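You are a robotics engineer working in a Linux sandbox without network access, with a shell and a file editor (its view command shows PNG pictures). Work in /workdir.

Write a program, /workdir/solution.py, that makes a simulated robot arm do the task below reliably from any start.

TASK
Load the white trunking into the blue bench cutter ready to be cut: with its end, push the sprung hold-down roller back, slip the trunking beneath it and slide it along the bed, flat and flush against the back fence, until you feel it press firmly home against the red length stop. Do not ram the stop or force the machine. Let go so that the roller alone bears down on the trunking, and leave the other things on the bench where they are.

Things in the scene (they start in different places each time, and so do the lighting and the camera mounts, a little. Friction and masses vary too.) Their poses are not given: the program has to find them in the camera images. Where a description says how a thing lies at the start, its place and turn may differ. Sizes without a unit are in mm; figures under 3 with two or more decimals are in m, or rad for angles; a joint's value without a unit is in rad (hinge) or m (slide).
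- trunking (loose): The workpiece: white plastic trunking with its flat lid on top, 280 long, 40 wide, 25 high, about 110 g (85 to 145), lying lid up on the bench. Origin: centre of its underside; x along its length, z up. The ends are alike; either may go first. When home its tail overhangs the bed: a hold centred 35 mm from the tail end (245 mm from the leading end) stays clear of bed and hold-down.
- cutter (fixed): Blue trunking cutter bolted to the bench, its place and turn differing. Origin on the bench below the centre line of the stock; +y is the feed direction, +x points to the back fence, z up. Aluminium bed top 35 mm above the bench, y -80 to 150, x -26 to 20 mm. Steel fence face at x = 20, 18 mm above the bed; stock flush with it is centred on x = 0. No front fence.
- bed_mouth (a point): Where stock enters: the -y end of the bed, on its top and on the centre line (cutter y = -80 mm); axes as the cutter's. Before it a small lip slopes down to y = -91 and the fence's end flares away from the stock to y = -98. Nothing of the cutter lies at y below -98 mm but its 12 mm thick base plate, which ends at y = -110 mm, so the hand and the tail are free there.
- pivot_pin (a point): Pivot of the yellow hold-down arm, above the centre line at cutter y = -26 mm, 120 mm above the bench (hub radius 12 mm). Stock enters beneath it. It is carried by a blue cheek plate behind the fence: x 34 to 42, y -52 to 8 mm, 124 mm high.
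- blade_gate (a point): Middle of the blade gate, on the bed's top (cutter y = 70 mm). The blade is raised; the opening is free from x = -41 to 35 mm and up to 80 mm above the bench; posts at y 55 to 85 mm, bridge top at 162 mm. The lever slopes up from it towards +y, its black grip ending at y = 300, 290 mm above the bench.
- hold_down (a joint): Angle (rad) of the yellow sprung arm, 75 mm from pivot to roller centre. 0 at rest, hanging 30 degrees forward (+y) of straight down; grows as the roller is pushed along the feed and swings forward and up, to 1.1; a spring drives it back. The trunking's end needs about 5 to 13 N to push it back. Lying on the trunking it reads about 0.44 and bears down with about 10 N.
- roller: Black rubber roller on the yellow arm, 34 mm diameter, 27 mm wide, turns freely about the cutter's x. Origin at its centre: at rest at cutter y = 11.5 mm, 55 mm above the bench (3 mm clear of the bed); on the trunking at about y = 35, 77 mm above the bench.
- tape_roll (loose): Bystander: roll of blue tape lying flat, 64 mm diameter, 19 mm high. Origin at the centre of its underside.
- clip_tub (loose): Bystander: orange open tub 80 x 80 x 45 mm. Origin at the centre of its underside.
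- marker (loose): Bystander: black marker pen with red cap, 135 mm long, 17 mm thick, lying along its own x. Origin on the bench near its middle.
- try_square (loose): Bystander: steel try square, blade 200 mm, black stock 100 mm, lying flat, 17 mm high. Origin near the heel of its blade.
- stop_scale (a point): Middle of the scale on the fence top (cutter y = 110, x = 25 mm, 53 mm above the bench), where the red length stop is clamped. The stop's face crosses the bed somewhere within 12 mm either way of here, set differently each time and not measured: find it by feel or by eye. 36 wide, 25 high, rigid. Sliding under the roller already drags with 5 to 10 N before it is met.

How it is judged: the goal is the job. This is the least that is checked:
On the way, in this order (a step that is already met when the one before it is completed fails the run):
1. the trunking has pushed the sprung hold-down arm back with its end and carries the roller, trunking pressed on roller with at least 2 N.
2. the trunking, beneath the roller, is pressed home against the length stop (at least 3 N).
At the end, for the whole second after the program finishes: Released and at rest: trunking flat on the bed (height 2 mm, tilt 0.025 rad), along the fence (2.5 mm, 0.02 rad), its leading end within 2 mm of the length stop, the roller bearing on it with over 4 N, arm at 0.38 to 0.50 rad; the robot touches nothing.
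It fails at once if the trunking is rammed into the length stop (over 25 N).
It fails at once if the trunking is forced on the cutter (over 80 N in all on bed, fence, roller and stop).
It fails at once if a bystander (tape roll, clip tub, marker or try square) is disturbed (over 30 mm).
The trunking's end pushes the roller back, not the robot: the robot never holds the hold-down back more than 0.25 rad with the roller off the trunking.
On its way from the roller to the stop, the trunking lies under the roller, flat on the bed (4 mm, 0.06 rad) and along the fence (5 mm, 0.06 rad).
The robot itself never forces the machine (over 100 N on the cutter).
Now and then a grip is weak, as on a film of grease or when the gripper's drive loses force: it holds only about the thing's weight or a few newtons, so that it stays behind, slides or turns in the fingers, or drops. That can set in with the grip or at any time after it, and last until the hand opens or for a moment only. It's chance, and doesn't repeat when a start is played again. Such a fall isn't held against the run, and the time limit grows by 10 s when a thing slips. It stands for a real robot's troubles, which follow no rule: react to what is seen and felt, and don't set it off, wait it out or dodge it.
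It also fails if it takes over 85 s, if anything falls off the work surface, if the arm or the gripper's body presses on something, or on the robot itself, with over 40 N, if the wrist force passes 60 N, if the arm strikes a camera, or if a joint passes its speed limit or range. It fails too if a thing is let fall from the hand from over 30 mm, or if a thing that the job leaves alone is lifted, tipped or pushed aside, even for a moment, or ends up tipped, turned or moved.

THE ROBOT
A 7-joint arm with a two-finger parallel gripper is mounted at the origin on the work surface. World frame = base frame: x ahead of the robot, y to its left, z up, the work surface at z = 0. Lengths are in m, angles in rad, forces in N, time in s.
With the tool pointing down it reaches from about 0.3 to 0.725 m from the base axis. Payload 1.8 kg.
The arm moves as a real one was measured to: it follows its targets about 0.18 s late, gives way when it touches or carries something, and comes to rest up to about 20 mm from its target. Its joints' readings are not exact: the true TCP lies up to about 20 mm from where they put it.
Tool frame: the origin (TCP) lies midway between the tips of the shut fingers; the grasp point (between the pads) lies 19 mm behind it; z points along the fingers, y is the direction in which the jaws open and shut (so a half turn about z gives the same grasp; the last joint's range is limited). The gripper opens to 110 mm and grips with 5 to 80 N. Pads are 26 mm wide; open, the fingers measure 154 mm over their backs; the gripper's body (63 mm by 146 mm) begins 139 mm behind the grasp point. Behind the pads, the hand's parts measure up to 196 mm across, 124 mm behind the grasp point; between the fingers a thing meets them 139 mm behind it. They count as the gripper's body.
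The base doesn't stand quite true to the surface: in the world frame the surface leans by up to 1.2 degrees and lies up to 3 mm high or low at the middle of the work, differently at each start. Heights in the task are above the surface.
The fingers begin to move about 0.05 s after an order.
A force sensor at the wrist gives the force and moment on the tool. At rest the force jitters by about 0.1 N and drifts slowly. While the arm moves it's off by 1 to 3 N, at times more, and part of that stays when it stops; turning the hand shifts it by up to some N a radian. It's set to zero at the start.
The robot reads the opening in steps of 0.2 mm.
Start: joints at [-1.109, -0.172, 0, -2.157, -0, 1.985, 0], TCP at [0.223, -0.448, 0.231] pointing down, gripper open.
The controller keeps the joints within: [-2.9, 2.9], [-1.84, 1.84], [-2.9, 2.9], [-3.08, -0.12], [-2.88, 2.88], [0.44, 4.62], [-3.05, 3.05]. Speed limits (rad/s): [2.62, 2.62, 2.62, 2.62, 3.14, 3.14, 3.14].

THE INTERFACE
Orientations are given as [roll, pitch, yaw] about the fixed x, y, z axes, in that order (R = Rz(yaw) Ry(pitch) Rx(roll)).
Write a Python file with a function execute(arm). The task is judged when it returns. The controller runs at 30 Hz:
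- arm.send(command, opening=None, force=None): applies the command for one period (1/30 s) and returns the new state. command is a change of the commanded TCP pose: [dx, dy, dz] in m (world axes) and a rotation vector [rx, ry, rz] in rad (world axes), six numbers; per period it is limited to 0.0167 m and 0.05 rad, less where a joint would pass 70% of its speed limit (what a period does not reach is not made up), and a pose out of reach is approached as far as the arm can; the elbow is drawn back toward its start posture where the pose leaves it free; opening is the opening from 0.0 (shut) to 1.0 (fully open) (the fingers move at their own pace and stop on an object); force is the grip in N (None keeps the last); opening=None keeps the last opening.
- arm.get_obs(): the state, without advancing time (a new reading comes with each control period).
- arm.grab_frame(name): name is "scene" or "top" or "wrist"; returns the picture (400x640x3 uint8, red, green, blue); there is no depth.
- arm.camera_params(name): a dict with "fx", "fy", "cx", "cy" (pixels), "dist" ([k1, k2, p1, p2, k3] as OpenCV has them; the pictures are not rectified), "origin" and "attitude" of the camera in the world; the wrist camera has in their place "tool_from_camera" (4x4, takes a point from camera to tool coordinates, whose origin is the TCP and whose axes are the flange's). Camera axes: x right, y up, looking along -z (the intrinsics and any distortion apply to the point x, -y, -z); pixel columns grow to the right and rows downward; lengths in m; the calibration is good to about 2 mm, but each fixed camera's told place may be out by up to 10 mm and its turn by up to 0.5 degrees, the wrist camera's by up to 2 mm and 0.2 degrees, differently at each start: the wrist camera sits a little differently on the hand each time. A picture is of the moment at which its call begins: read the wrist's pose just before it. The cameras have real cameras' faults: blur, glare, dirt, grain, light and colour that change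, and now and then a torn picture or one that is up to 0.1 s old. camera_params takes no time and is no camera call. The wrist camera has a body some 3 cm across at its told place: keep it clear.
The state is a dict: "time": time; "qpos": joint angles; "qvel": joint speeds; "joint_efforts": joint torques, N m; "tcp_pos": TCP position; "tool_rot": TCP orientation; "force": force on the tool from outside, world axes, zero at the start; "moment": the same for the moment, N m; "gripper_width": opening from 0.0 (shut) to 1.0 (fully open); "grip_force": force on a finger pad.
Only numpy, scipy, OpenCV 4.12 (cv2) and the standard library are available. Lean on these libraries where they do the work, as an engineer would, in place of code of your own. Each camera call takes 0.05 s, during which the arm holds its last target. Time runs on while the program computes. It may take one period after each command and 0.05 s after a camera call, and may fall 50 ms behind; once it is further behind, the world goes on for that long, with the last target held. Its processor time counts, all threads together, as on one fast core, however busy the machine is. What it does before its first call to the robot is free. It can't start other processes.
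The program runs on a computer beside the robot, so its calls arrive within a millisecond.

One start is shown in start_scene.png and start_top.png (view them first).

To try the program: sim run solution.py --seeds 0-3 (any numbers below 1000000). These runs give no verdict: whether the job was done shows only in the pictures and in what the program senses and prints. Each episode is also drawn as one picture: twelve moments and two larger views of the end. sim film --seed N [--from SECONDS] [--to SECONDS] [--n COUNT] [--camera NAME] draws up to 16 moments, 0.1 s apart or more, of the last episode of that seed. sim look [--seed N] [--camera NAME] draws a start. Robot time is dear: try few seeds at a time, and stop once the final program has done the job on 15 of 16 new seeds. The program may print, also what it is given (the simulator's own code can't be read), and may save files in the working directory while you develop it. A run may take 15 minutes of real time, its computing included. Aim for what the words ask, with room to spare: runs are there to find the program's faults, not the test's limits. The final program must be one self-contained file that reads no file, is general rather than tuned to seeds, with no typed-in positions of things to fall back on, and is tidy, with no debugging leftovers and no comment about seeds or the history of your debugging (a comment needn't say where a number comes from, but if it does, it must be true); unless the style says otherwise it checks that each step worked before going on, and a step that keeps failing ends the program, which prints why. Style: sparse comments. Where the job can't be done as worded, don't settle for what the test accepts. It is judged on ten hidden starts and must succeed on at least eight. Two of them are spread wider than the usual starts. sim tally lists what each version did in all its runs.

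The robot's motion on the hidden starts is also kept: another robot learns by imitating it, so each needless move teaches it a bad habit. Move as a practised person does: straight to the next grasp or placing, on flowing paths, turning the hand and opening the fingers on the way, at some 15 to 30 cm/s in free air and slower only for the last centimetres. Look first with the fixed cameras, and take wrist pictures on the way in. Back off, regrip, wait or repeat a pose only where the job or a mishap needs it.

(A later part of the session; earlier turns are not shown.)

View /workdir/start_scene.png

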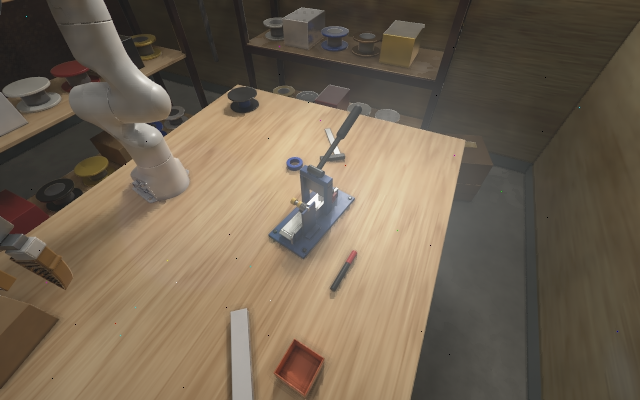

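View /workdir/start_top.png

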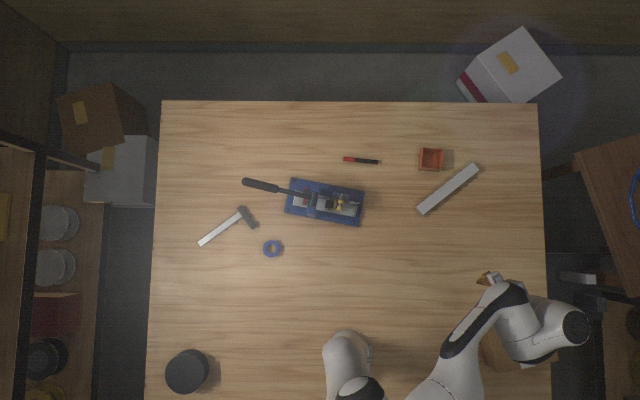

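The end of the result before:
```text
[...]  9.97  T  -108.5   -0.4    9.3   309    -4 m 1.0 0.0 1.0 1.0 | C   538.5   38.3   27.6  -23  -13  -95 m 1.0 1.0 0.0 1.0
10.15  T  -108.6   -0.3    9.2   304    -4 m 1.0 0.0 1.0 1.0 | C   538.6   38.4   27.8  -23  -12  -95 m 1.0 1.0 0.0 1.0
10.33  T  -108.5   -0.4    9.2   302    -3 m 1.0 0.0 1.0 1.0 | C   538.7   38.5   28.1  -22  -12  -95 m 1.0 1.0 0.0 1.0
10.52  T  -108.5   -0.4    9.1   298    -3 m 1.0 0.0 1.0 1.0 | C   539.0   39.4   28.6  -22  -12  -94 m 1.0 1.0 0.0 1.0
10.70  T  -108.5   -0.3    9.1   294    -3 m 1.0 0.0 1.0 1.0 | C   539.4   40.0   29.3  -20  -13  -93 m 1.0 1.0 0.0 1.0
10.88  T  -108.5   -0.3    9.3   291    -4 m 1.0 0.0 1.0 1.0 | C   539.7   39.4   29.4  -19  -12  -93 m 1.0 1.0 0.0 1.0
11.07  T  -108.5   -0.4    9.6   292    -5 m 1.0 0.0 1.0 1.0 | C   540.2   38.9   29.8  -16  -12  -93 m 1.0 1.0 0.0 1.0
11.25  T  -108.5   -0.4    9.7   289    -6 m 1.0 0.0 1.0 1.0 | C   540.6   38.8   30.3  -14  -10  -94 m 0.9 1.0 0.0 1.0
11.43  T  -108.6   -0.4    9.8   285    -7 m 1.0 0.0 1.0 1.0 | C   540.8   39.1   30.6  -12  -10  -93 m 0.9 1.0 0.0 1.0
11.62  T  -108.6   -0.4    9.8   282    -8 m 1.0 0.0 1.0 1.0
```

```bash
cd /workdir; python3 an.py 537_579 l 4.5 20 4; python3 an.py 537_579 v 3.4 20 5
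```

View /workdir/pics/film_11_5.png

```text
t ph | lead xyz, rot(pitch,roll,yaw) | err goal | trim | F | M
 4.51 reach    95.6 -337.9   -1.4    -4  -16 -425 |     1   -3    4    3   -2   -2 |    1  -6  -1 -28  -6  12 |   -0.1  -0.1   0.0 |  -0.93  0.46  0.07 w66.1 g0 x0.0 z0.0
 4.69 reach    95.9 -338.0   -1.3    -2  -17 -426 |     1   -4    2    1   -2   -1 |    0  -5  -1 -29  -5  12 |    0.2  -0.1   0.1 |  -0.93  0.45  0.08 w66.1 g0 x0.0 z0.0
 4.83 close    95.9 -338.0   -1.3    -2  -17 -426 |     1   -3    1    0   -2   -1 |   -0  -4  -1 -29  -4  13 |   -0.1  -0.2  -0.2 |  -0.92  0.46  0.08 w66.1 g0 x0.0 z0.0
 4.96 close    95.9 -338.0   -1.3    -2  -17 -426 |     1   -2    0    0   -1    0 |   -0  -4  -1 -29  -4  13 |   -1.5  -1.0   5.7 |  -0.49  0.62  0.32 w37.4 g60 x0.0 z0.0
 5.14 carry    98.1 -337.8   -2.9    -3  -18 -425 |     1   -2   -3   -0   -2    1 |   -1  -3  -1 -29  -3  12 |   -0.6  -0.4   2.0 |  -0.70  0.62  0.19 w37.4 g60 x0.0 z0.0
 5.33 carry    97.3 -337.6   -2.5    -2  -19 -423 |     1   -2  -19    0   -2    3 |   -1  -2   0 -29  -2  12 |   -0.2  -0.2  -0.5 |  -0.96  0.56  0.17 w37.4 g60 x0.0 z0.0
 5.51 carry    98.9 -339.7    3.0    -8  -26 -420 |     3  -14  -34   -8   -9  -14 |   -2  -1   5 -28  -0  11 |   -0.4  -0.2  -2.0 |  -1.25  0.67  0.10 w37.4 g60 x0.0 z0.0
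 5.69 carry    99.9 -335.5   23.1   -19  -36 -405 |     8  -38  -33  -21  -18  -50 |   -4   2   7 -24   3  11 |    0.2  -1.4  -0.8 |  -1.16  0.50  0.03 w38.4 g12 x0.0 z0.0
 5.97 set_d    89.9 -291.1   62.9   -16  -30 -344 |     2   26   24    2    5   39 |  -14  39  27  -5  23  60 |    0.5   0.8  -0.0 |  -0.97  0.43  0.11 w35.2 g60 x0.0 z0.0
 6.11 set_d    85.2 -279.2   67.1   -16  -25 -332 |     1   37   32    3   10   51 |  -14  33  22  -5  22  52 |    0.7   1.1  -0.5 |  -0.98  0.38  0.08 w35.2 g60 x0.0 z0.0
 6.24 set_d    79.9 -277.3   63.0   -11  -14 -334 |    -5   39   33    9   20   49 |  -13  23  15  -7  18  39 |    0.1   0.7  -1.3 |  -1.07  0.45  0.11 w35.2 g60 x0.0 z0.0
 6.38 set_d    75.3 -282.4   53.7    -9   -5 -343 |   -12   34   30   13   29   40 |  -11  16  10  -9  12  30 |    0.1   0.2  -0.8 |  -1.14  0.47  0.12 w35.2 g60 x0.0 z0.0
 6.51 set_d    73.9 -291.2   39.4   -13   -5 -354 |   -16   26   21    9   29   29 |   -9  11   8 -11   8  25 |    0.7  -0.8  -1.7 |  -1.24  0.49  0.12 w35.2 g60 x0.0 z0.0
 6.64 set_d    73.4 -296.2   27.2   -13   -5 -359 |   -18   22   10    9   29   24 |   -6   6   6 -13   2  20 |    0.1   0.2  -1.0 |  -0.86  0.46  0.19 w35.2 g60 x0.0 z0.0
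 6.78 set_d    74.8 -298.3   21.8   -11   -6 -360 |   -16   20    8   11   28   23 |   -1   0   5 -16  -6  13 |   -0.7   0.3  -0.7 |  -0.66  0.50  0.32 w35.2 g60 x0.0 z0.0
 6.91 set_d    79.0 -302.9   19.5   -14  -12 -362 |   -13   15   10    8   23   21 |    4  -5   4 -19 -14   6 |   -0.3   0.6  -0.4 |  -0.58  0.47  0.31 w35.2 g60 x0.0 z0.0
 7.04 set_d    84.4 -308.9   16.2   -18  -19 -366 |    -8   10   11    2   16   17 |    7  -8   3 -20 -19   1 |   -0.1   0.4   0.5 |  -0.52  0.47  0.34 w35.2 g60 x0.0 z0.0
 7.17 set_d    89.0 -313.4   11.5   -19  -25 -370 |    -5    5   11   -0   11   13 |    8 -10   1 -20 -22  -3 |   -1.1   0.4   0.8 |  -0.40  0.53  0.43 w35.2 g60 x0.0 z0.0
 7.31 set_d    91.7 -315.7    6.4   -17  -28 -373 |    -3    3    9    1    7   10 |    9 -12   0 -20 -25  -7 |   -1.1   0.3   0.6 |  -0.24  0.57  0.52 w35.2 g60 x0.0 z0.0
 7.44 set_d    93.2 -316.9    1.4   -14  -30 -374 |    -2    2    7    4    4    9 |   10 -12  -0 -21 -26 -10 |   -1.1   0.3   1.2 |  -0.13  0.60  0.57 w35.2 g60 x0.0 z0.0
 7.58 set_d    94.5 -317.7   -0.6   -11  -33 -377 |     0   -0    0    1   -1   -1 |   -6   6   6 -13   2  20 |   -1.3   0.6   2.3 |   0.13  0.62  0.60 w35.2 g60 x0.0 z0.0
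 7.71 set_d    93.8 -317.3   -0.3   -11  -34 -374 |     0    0    0    1   -3    2 |   -5   6   6 -14   2  19 |   -1.0  -1.4   1.2 |  -0.58  0.58  0.36 w35.2 g60 x0.0 z0.0
 7.89 let_g    92.6 -320.0    2.5     1  -37 -374 |     0    0    1   -0   -4    5 |   -5   6   6 -14   2  18 |   -0.1  -0.0   0.1 |  -0.82  0.47  0.14 w44.4 g0 x0.0 z0.0
 8.03 let_g    92.6 -320.0    2.5     1  -37 -374 |     0    2    1    1   -3    7 |   -5   6   6 -14   2  18 |    0.3   0.1   0.1 |  -0.91  0.44  0.10 w71.7 g0 x0.0 z0.0
 8.21 shift    92.9 -318.1    1.1    -5  -36 -373 |     1    3    1    1   -2    8 |   -5   5   6 -14   3  16 |    0.0  -0.1   0.1 |  -0.91  0.45  0.11 w73.8 g0 x0.0 z0.0
 8.34 shift    92.9 -318.1    1.1    -5  -36 -373 |     1    2    1   -2    1    3 |   -6   4   5 -14   4  13 |    0.1  -0.2   0.0 |  -0.92  0.45  0.10 w74.1 g0 x0.0 z0.0
 8.47 shift    92.9 -318.1    1.1    -5  -36 -373 |     1    2    2   -3    3    1 |   -6   3   5 -14   4  11 |    0.2  -0.1   0.1 |  -0.89  0.42  0.07 w74.1 g0 x0.0 z0.0
 8.61 shift    92.9 -318.1    1.1    -5  -36 -373 |     1    2    1   -2    4    1 |   -6   2   5 -14   3  10 |    0.2  -0.1   0.0 |  -0.91  0.45  0.09 w74.1 g0 x0.0 z0.0
 8.74 shift    92.9 -318.1    1.1    -5  -36 -373 |     0    2    1   -2    4    1 |   -7   2   4 -13   2   9 |    0.4  -0.2   0.0 |  -0.90  0.43  0.09 w74.1 g0 x0.0 z0.0
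 8.93 close    92.7 -318.3    1.1    -5  -36 -373 |    -0    1    1   -3    5   -0 |   -7   1   4 -13   1   9 |    0.2  -0.3   0.1 |  -0.92  0.44  0.09 w74.1 g0 x0.0 z0.0
 9.06 close    92.7 -318.3    1.1    -5  -36 -373 |    -1    1    1   -3    5   -0 |   -7   1   4 -13   1   9 |    0.8  -0.1  -0.5 |  -1.10  0.00 -0.11 w41.8 g2 x0.0 z0.0
 9.24 carry    91.3 -319.3    0.6    -5  -33 -373 |    -1    0   -1   -4    5   -0 |   -6   1   4 -12  -1   9 |    0.3   0.3   1.0 |  -0.67  0.36  0.06 w35.5 g60 x0.0 z0.0
 9.43 carry    91.9 -318.9    0.9    -4  -33 -375 |    -1    1  -14   -3    5   -3 |   -6   1   4 -10  -4  10 |    0.5   0.3  -0.2 |  -0.80  0.37  0.08 w35.5 g60 x0.0 z0.0
 9.61 carry    92.9 -320.0    5.1    -7  -37 -376 |     0   -7  -30   -6    0  -17 |   -5   1   8  -7  -5  11 |    0.3  -0.1  -1.0 |  -1.04  0.56  0.12 w35.5 g60 x0.0 z0.0
 9.79 carry    90.2 -316.3   23.6   -12  -38 -364 |     1  -30  -32  -12   -5  -50 |   -5   2  11  -5  -5  13 |    0.3  -0.8  -1.7 |  -1.14  0.59  0.12 w35.5 g60 x0.0 z0.0
 9.97 carry    84.0 -295.8   53.5    -7  -42 -325 |     5  -52  -17  -10  -16  -77 |   -6   3  11  -4  -4  14 |   -0.0  -0.5   0.0 |  -1.19  0.50  0.12 w35.5 g60 x0.0 z0.0
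10.16 carry    72.9 -253.5   74.2    -2  -40 -262 |    11  -58    0   -4  -22  -89 |   -6   4  10  -4  -3  14 |    0.2   0.1  -0.2 |  -1.21  0.38  0.09 w35.5 g60 x0.0 z0.0
10.34 carry    53.2 -197.9   82.4    11  -24 -184 |    11  -50    5   10  -14  -84 |   -7   4  10  -5  -2  14 |    0.2   1.0  -0.6 |  -1.23  0.28  0.12 w35.5 g60 x0.0 z0.0
10.53 carry    28.8 -144.0   86.2    28   -3 -105 |     7  -35    5   28    1  -66 |   -7   4  10  -6  -3  14 |    0.2   1.0  -1.4 |  -1.22  0.16  0.15 w35.5 g60 x0.0 z0.0
10.71 carry     0.9 -104.1   83.1    33   12  -26 |     2  -16    2   33   11  -30 |   -7   3   9  -8  -4  13 |    0.7   1.3  -1.6 |  -1.26 -0.01  0.12 w35.5 g60 x0.0 z0.0
10.89 seat    -10.3  -81.6   81.4    29   18   11 |    -0    2    6   24   14   -2 |   -7   0   9 -12  -6  10 |   -0.2  -0.3   0.0 |  -1.29 -0.07  0.12 w35.5 g60 x-9.1 z81.2
11.07 seat    -13.5  -76.7   79.0    25   18   16 |    -3    0    7   20   14    7 |   -7  -5   6 -21 -12   5 |    0.1  -0.4  -0.2 |  -1.37 -0.10  0.09 w35.5 g60 x-13.5 z79.7
11.26 seat    -10.7  -79.1   71.4    11   13   10 |    -2  -13    8   10    9    2 |   -6  -6   4 -26 -16   4 |   -0.5   0.1  -0.2 |  -1.44 -0.07  0.08 w35.5 g60 x-11.1 z73.2
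11.44 seat    -11.1  -75.1   59.9    -0    5   10 |    -3  -21    6   -1    4    5 |   -5  -4   3 -27 -17   3 |   -0.1   0.2  -0.3 |  -1.45 -0.05  0.09 w35.5 g60 x-10.6 z62.3
11.62 seat    -13.9  -61.7   49.0    -4    1   20 |    -3  -21    3   -4    1   18 |   -4  -2   5 -26 -17  -0 |    0.3   0.4   0.2 |  -1.32 -0.04  0.09 w35.5 g60 x-13.5 z50.6
11.81 seat    -15.0  -44.8   42.3    -6   -2   27 |    -3  -16    3   -5   -3   27 |   -4  -1   6 -24 -17  -7 |   -0.3   0.0  -0.5 |  -1.29 -0.05  0.06 w35.5 g60 x-15.0 z43.4
11.99 seat    -14.0  -31.8   37.1   -10   -4   24 |    -3  -10    3   -7   -4   24 |   -3  -1   7 -23 -16 -15 |    0.4   0.3  -0.1 |  -1.23 -0.07  0.08 w35.5 g60 x-14.3 z37.7
12.18 feed    -12.2  -24.4   36.2   -10   -2   14 |    -4   -4    3   -7   -2   16 |   -2  -2   8 -21 -15 -24 |    0.1  -0.2   0.2 |  -1.24 -0.02  0.12 w35.5 g60 x-4.7 z35.3
12.36 feed    -10.4  -21.7   37.2   -10   -3    8 |    -5   -8    5   -7   -2    8 |   -1  -2   7 -20 -14 -30 |   -0.3  -0.4   0.0 |  -1.30  0.03  0.13 w35.5 g60 x-3.6 z34.3
12.54 feed     -7.2  -18.6   37.4    -8   -6    0 |    -4  -11    6   -6   -5    1 |    1  -1   6 -20 -13 -32 |   -0.2  -0.8  -0.1 |  -1.36  0.02  0.10 w35.5 g60 x-2.6 z33.2
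12.72 feed     -4.6  -10.6   36.9    -8   -6   -4 |    -4  -10    6   -7   -5   -3 |    2   0   4 -18 -12 -31 |    0.0  -0.3   0.3 |  -1.29  0.01  0.09 w35.5 g60 x-1.6 z32.2
12.91 feed     -2.2   -5.0   34.4   -14  -10   -3 |    -2  -10    6  -12   -8   -3 |    2   1   2 -16 -11 -30 |   -0.2  -3.2   0.4 |  -1.98  0.15  0.35 w35.5 g60 x-0.6 z31.2
13.09 feed     -2.5   -5.7   31.8   -18  -11   -2 |    -3  -17    6  -17  -10   -2 |    3   4   0  -9  -7 -29 |   -1.2  -5.3   1.0 |  -2.66  0.31  0.45 w35.5 g60 x0.3 z30.4
13.28 feed     -2.1   -4.1   28.6   -21  -10   -1 |    -3  -23    4  -20   -9   -1 |    4  10  -1  -1  -4 -28 |   -1.5  -7.6   0.9 |  -3.14  0.37  0.54 w35.5 g60 x0.9 z29.6
13.46 feed     -1.8    3.6   26.0   -19   -6    4 |    -2  -23    1  -19   -6    4 |    5  16  -2   7  -1 -29 |   -1.7  -8.8   1.5 |  -3.59  0.43  0.65 w35.5 g60 x1.5 z29.0
13.64 feed     -0.7   12.0   22.5   -20   -5    6 |    -1  -23   -1  -20   -5    6 |    5  22  -1  15   1 -32 |   -2.2 -11.4   1.4 |  -4.27  0.53  0.81 w35.5 g60 x1.9 z29.0
13.82 feed      0.3   18.7   21.5   -21   -6    8 |     0  -24   -3  -20   -6    8 |    5  28  -0  24   3 -35 |   -2.7 -13.8   2.6 |  -4.76  0.66  1.02 w35.5 g60 x2.1 z29.0
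14.01 feed      2.0   26.3   23.2   -15   -9   10 |     2  -25   -2  -15   -8   10 |    4  35   1  30   6 -39 |   -4.1 -16.3   5.8 |  -5.24  1.07  1.33 w35.5 g60 x2.1 z29.2
14.19 feed      2.1   34.0   26.4   -11   -6    9 |     3  -26   -1  -12   -6    8 |    3  41   1  36   9 -43 |   -5.7 -17.3   9.1 |  -5.22  1.45  1.56 w35.5 g60 x1.5 z30.3
14.38 feed      2.1   48.3   34.9    -3   -2    6 |     3  -20    4   -5   -4    5 |    2  46   0  39  12 -44 |   -6.6 -16.2  11.9 |  -4.44  1.77  1.63 w35.5 g60 x0.4 z32.2
14.56 feed      1.4   70.4   43.6    16    4    3 |     3   -6    7   12    2    1 |    1  46  -1  39  13 -44 |   -3.6 -11.0   7.4 |  -3.71  0.77  1.05 w35.5 g60 x-0.7 z34.0
14.74 feed      1.3   85.9   43.8    23   11    2 |     3    1    3   18    7    0 |    0  43  -3  36  13 -44 |   -3.6 -10.8   7.8 |  -3.69  0.74  1.06 w35.5 g60 x-1.3 z35.8
14.93 feed      2.0   93.1   43.3    24   12   -2 |     3    3    1   20    8   -3 |   -1  38  -5  31  13 -42 |   -3.0 -11.0   8.2 |  -3.42  0.56  0.96 w35.5 g60 x-1.6 z37.7
15.11 feed      2.6   97.4   41.4    17   10   -4 |     3    2   -2   15    6   -4 |   -2  34  -6  25  12 -40 |   -4.6 -14.4   9.0 |  -4.65  1.14  1.25 w35.5 g60 x-1.8 z39.5
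15.29 feed      2.9   96.9   38.7     8    5   -5 |     3   -2   -4    7    2   -5 |   -4  31  -6  22  14 -37 |   -2.4 -12.2   6.9 |  -4.00  0.39  0.83 w35.5 g60 x-1.8 z41.3
15.47 feed      3.1   96.9   37.1     2    3   -5 |     3   -5   -6    1    0   -5 |   -5  30  -5  21  16 -34 |   -1.5 -12.5   5.4 |  -4.29  0.16  0.71 w35.5 g60 x-1.4 z42.6
15.66 feed      3.2   97.0   35.6    -4    3   -5 |     3   -8   -6   -4    1   -5 |   -7  32  -3  23  19 -32 |   -0.5 -13.4   3.6 |  -4.77 -0.05  0.61 w35.5 g60 x-0.8 z43.0
15.84 feed      3.3   96.9   34.3   -10    3   -5 |     2  -11   -6  -10    1   -5 |   -8  35   0  27  21 -30 |   -0.0 -14.6   2.2 |  -5.33 -0.16  0.54 w35.5 g60 x0.2 z43.0
16.02 feed      3.3   96.9   33.2   -14    2   -5 |     1  -13   -6  -14    1   -5 |   -9  40   3  33  22 -27 |   -0.0 -16.6   0.8 |  -6.07 -0.16  0.55 w35.5 g60 x1.2 z42.6
16.21 feed      3.4   96.9   32.3   -17    2   -6 |    -0  -16   -5  -17    0   -6 |  -10  45   6  41  24 -24 |   -0.2 -19.2  -0.2 |  -6.99 -0.07  0.57 w35.5 g60 x2.2 z41.7
16.39 unloa     3.5   96.9   31.5   -20    1   -6 |    -0    0    0   -1   -0    0 |   -7  48  11  42  15 -19 |   -0.6 -22.1  -0.8 |  -8.00  0.14  0.65 w35.5 g60 x0.0 z0.0
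16.52 unloa     3.6   96.2   31.1   -22   -0   -6 |    -0   -1    0   -3   -1   -1 |   -5  31  10  21   5 -20 |    0.2 -14.0  -1.2 |  -5.45 -0.15  0.47 w35.5 g60 x0.0 z0.0
16.66 unloa     3.6   95.7   30.6   -24   -0   -6 |    -0   -1    0   -4   -1   -0 |   -4  20   9   7  -1 -20 |    0.6  -9.4  -0.9 |  -4.01 -0.27  0.35 w35.5 g60 x0.0 z0.0
16.79 unloa     3.4   95.5   30.2   -25   -0   -6 |    -0   -1   -0   -6   -1   -0 |   -3  13   9  -1  -6 -21 |    0.9  -6.3  -0.6 |  -2.96 -0.33  0.29 w35.5 g60 x0.0 z0.0
16.93 unloa     3.4   95.3   30.0   -26   -0   -6 |    -0   -2    0   -7   -1    0 |   -3   8   8  -6  -8 -21 |    0.8  -4.2  -0.4 |  -2.29 -0.31  0.27 w35.5 g60 x0.0 z0.0
17.06 unloa     3.4   95.1   29.7   -27   -0   -6 |    -0   -2    0   -8   -1    0 |   -3   5   8  -9 -10 -21 |    0.5  -2.9  -0.2 |  -1.84 -0.28  0.30 w35.5 g60 x0.0 z0.0
17.19 let_g    -0.8   95.1   32.1   -17   -0   11 |     0   -1    0   -8   -1   -1 |   -3   5   8 -10 -11 -21 |   -0.3  -0.8   1.0 |  -1.03  0.17  0.17 w44.4 g0 x0.0 z0.0
17.32 let_g    -0.8   95.1   32.1   -17   -0   11 |     1    1    1   -4   -2   -4 |   -3   5   8 -10 -11 -21 |   -0.3  -0.3   1.5 |  -0.96  0.07  0.14 w71.7 g0 x0.0 z0.0
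17.46 let_g    -0.8   95.1   32.1   -17   -0   11 |     2    3    1   -3   -3   -3 |   -3   5   8 -10 -11 -21 |   -0.2  -0.3   1.3 |  -0.95  0.07  0.14 w73.8 g0 x0.0 z0.0
17.64 withd     0.4   96.3   32.7   -16    3    5 |     2    7   -9   -3   -4   -4 |   -3   3   8  -8  -9 -20 |   -0.6   0.2   0.4 |  -0.92  0.15  0.15 w74.1 g0 x0.0 z0.0
17.77 withd     0.4   96.3   32.7   -16    3    5 |     2    9  -23   -6   -7   -9 |   -4   2   9  -6  -7 -17 |    0.1   0.2  -0.2 |  -1.00  0.03  0.12 w74.1 g0 x0.0 z0.0
17.91 withd     0.4   96.3   32.7   -16    3    5 |     0   12  -31   -1   -4  -13 |   -4   2  10  -6  -5 -15 |   -0.1  -0.5   0.1 |  -0.99  0.14  0.17 w74.1 g0 x0.0 z0.0
18.04 withd     0.4   96.3   32.7   -16    3    5 |    -1   13  -29    6   -4  -14 |   -4   1  11  -6  -5 -13 |    0.1   0.2   1.7 |  -1.02  0.11  0.15 w74.1 g0 x0.0 z0.0
18.18 withd     0.4   96.3   32.7   -16    3    5 |     1   10  -17    8  -10   -9 |   -4   1  11  -7  -4 -12 |   -0.2  -0.4   2.5 |  -0.99  0.12  0.14 w74.1 g0 x0.0 z0.0
 3.41  T  -107.2   -2.5   60.0   362    19 m 1.0 1.0 1.0 1.0 | C   524.7   37.1   19.0  -19    8  -73 m 0.0 0.0 0.0 0.0
 3.69  T  -104.7    1.8   47.2   372     7 m 1.0 1.0 1.0 0.8 | C   524.7   37.1   19.0  -19    8  -73 m 0.0 0.0 0.0 0.0
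 3.98  T  -106.1    1.0   33.6   368     3 m 1.0 0.0 1.0 1.0 | C   524.7   37.1   19.0  -19    8  -73 m 0.0 0.0 0.0 0.0
 4.26  T  -109.3   -2.0   19.2   365     3 m 1.0 0.0 1.0 1.0 | C   524.7   37.1   19.0  -19    8  -73 m 0.0 0.0 0.0 0.0
 4.54  T  -109.9   -2.6   11.7   362     1 m 1.0 0.0 1.0 1.0 | C   524.7   37.1   19.0  -19    8  -73 m 0.0 0.0 0.0 0.0
 4.99  T  -108.9   -1.1    9.5   352     6 m 1.0 0.0 1.0 1.0
 5.17  T  -108.9   -1.1    9.5   358     7 m 1.0 0.0 1.0 1.0 | C   524.7   37.1   19.0  -19    8  -73 m 0.0 0.0 0.0 0.0
 5.36  T  -108.9   -1.1    9.5   358     7 m 1.0 0.0 1.0 1.0 | C   524.7   37.1   19.0  -19    8  -73 m 0.0 0.0 0.0 0.0
 5.54  T  -109.0   -1.1    9.5   366     7 m 1.0 0.0 1.0 1.0 | C   524.7   37.1   19.0  -19    8  -73 m 0.0 0.0 0.0 0.0
 5.72  T  -107.1   -0.6    9.6   475    -2 m 1.0 0.0 1.0 1.0 | C   524.7   37.1   19.0  -19    8  -73 m 0.0 0.0 0.0 0.0
 5.81  T  -106.3   -0.6    9.8   522    -2 m 1.0 1.0 1.0 1.0
 5.86  T  -107.1   -0.7    9.9   511    -2 m 1.0 1.0 1.0 1.0
 7.74  T  -106.0   -0.7    9.7   349     3 m 1.0 0.0 1.0 1.0
 8.12  T  -105.7   -0.7   10.0   356    -0 m 1.0 0.0 1.0 1.0 | C   524.7   37.1   19.0  -19    8  -73 m 0.0 0.0 0.0 0.0
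 8.84  T  -105.2    0.3    9.0   356    -1 m 1.0 0.0 1.0 1.0 | C   524.7   37.1   19.0  -19    8  -73 m 0.0 0.0 0.0 0.0
 9.12  T  -107.2   -0.6    9.0   358    -7 m 1.0 0.0 1.0 1.0
 9.31  T  -107.2   -0.7    9.0   352    -8 m 1.0 0.0 1.0 1.0 | C   524.7   37.1   19.0  -19    8  -73 m 0.0 0.0 0.0 0.0
 9.49  T  -107.2   -0.7    9.0   352    -9 m 1.0 0.0 1.0 1.0 | C   524.7   37.1   19.0  -19    8  -73 m 0.0 0.0 0.0 0.0
 9.68  T  -107.1   -0.8    9.0   377    -8 m 1.0 0.0 1.0 1.0 | C   524.7   37.1   19.0  -19    8  -73 m 0.0 0.0 0.0 0.0
 9.86  T  -107.2   -0.7    9.0   383    -6 m 1.0 0.0 1.0 1.0 | C   524.7   37.1   19.0  -19    8  -73 m 0.0 0.0 0.0 0.0
10.04  T  -107.2   -0.6    9.0   384    -6 m 1.0 0.0 1.0 1.0 | C   524.7   37.1   19.0  -19    8  -73 m 0.0 0.0 0.0 0.0
10.22  T  -107.2   -0.6    9.0   385    -6 m 1.0 0.0 1.0 1.0 | C   524.7   37.1   19.0  -19    8  -73 m 0.0 0.0 0.0 0.0
10.41  T  -107.3   -0.6    9.0   380    -6 m 1.0 0.0 1.0 0.7 | C   529.6   36.8   20.2  -18   16  -85 m 1.0 0.0 0.0 0.0
10.59  T  -107.3   -0.6    9.0   374    -7 m 1.0 0.0 0.9 0.8 | C   534.9   36.7   23.4  -20    4  -91 m 1.0 1.0 0.0 1.0
10.78  T  -107.2   -0.6    9.0   382    -7 m 1.0 0.0 1.0 1.0 | C   536.4   35.7   25.1  -25    2  -95 m 1.0 1.0 0.0 1.0
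10.96  T  -107.2   -0.6    9.0   376    -8 m 1.0 0.0 1.0 1.0 | C   536.9   34.5   26.3  -27    0  -96 m 1.0 1.0 0.0 1.0
11.14  T  -107.2   -0.6    9.0   375    -8 m 1.0 0.0 1.0 1.0 | C   536.9   34.6   26.7  -24   -3  -98 m 1.0 1.0 0.0 1.0
11.32  T  -107.2   -0.7    9.0   374    -8 m 1.0 0.0 1.0 0.8 | C   537.0   34.9   26.6  -23   -1  -97 m 1.0 1.0 0.0 1.0
11.51  T  -107.3   -0.6    9.0   370    -9 m 1.0 0.0 1.0 0.8 | C   537.2   35.5   27.3  -23   -0  -96 m 1.0 1.0 0.0 1.0
11.69  T  -107.2   -0.7    9.0   372    -9 m 1.0 0.0 1.0 1.0 | C   537.3   35.7   27.3  -22   -1  -93 m 1.0 1.0 0.0 1.0
11.88  T  -107.3   -0.7    9.0   368    -9 m 1.0 0.0 1.0 1.0 | C   537.8   36.3   28.6  -16    1  -92 m 1.0 1.0 0.0 1.0
12.06  T  -107.2   -0.7    9.0   368    -8 m 1.0 0.0 1.0 1.0 | C   538.0   37.3   28.5  -12   -1  -89 m 1.0 1.0 0.0 1.0
12.24  T  -107.2   -0.6    9.0   368    -8 m 1.0 0.0 1.0 1.0 | C   538.4   37.5   28.2   -7    1  -90 m 1.0 1.0 0.0 1.0
12.43  T  -107.2   -0.6    9.0   368    -8 m 1.0 0.0 1.0 1.0 | C   538.5   37.9   28.4   -5    4  -89 m 1.0 1.0 0.0 1.0
12.61  T  -107.2   -0.6    9.0   368    -8 m 1.0 0.0 1.0 1.0 | C   538.9   37.9   28.1   -3    6  -88 m 1.0 1.0 0.0 1.0
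12.79  T  -107.3   -0.7    9.0   367    -8 m 1.0 0.0 1.0 1.0 | C   539.3   38.1   28.1   -0    8  -88 m 1.0 1.0 0.0 1.0
12.97  T  -107.0   -0.9    9.0   367    -3 m 1.0 0.0 1.0 1.0 | C   539.6   39.0   28.3    2   10  -89 m 1.0 1.0 0.0 1.0
13.16  T  -107.0   -0.9    9.0   367    -1 m 1.0 0.0 1.0 1.0 | C   539.5   39.5   28.3    3   10  -88 m 1.0 1.0 0.0 1.0
13.34  T  -107.0   -0.9    9.1   366     1 m 1.0 0.0 1.0 1.0 | C   539.8   39.7   27.6    2   10  -89 m 1.0 1.0 0.0 0.9
13.53  T  -107.1   -1.0    9.1   366     4 m 1.0 0.0 1.0 1.0 | C   539.9   40.0   28.3    3   10  -87 m 1.0 1.0 0.0 1.0
13.71  T  -107.1   -1.2    9.1   366     7 m 1.0 0.0 1.0 1.0 | C   540.2   40.3   28.2    5   10  -88 m 1.0 1.0 0.0 0.9
13.89  T  -107.0   -1.2    9.1   365    11 m 1.0 0.0 1.0 1.0 | C   540.5   40.7   28.3    5   12  -89 m 1.0 1.0 0.0 1.0
14.07  T  -107.0   -1.4    9.1   365    15 m 1.0 0.0 1.0 1.0 | C   540.7   40.8   28.6    3   10  -90 m 1.0 1.0 0.0 1.0
14.26  T  -106.8   -1.2    9.1   364    16 m 1.0 0.0 1.0 1.0 | C   540.9   40.7   28.4   -1    7  -93 m 1.0 1.0 0.0 1.0
14.44  T  -106.8   -0.9    9.1   364    16 m 1.0 0.0 1.0 1.0 | C   541.3   40.3   29.1   -9    3  -97 m 1.0 1.0 0.0 1.0
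14.62  T  -106.9   -0.6    9.1   364    14 m 1.0 0.0 1.0 1.0 | C   541.7   40.7   29.8  -18   -3  -99 m 1.0 1.0 0.0 1.0
14.81  T  -107.0   -0.7    9.1   364    13 m 1.0 0.0 1.0 1.0 | C   541.8   41.8   30.2  -23   -8 -100 m 1.0 1.0 0.0 1.0
14.99  T  -107.0   -0.8    9.1   364    13 m 1.0 0.0 1.0 1.0 | C   541.9   42.2   30.5  -25  -13 -100 m 1.0 1.0 0.0 1.0
15.18  T  -107.0   -0.8    9.1   364    12 m 1.0 0.0 1.0 1.0 | C   541.8   42.6   30.8  -25  -17 -100 m 1.0 1.0 0.0 1.0
15.36  T  -107.0   -0.8    9.1   364    12 m 1.0 0.0 1.0 1.0 | C   541.6   42.6   31.0  -26  -21 -100 m 1.0 1.0 0.0 1.0
15.54  T  -106.9   -0.8    9.1   364    11 m 1.0 0.0 1.0 1.0 | C   541.5   42.6   31.1  -26  -25  -99 m 1.0 1.0 0.0 1.0
15.72  T  -106.9   -0.8    9.1   364    10 m 1.0 0.0 1.0 1.0 | C   541.3   42.8   31.2  -26  -28  -99 m 1.0 1.0 0.0 1.0
15.91  T  -106.9   -0.8    9.1   364    10 m 1.0 0.0 1.0 1.0 | C   541.2   42.9   31.3  -26  -31  -99 m 1.0 1.0 0.0 1.0
16.09  T  -106.8   -0.8    9.1   364     9 m 1.0 0.0 1.0 1.0 | C   541.1   43.1   31.5  -26  -32  -99 m 1.0 1.0 0.0 1.0
16.27  T  -106.8   -0.8    9.1   364     9 m 1.0 0.0 1.0 1.0 | C   541.1   43.2   31.6  -26  -34  -99 m 1.0 1.0 0.0 1.0
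17.46  T  -102.4   -2.3   10.6   366     6 m 1.0 0.0 1.0 1.0 | C   541.4   42.1   31.6  -25  -37  -99 m 1.0 1.0 0.0 1.0
```

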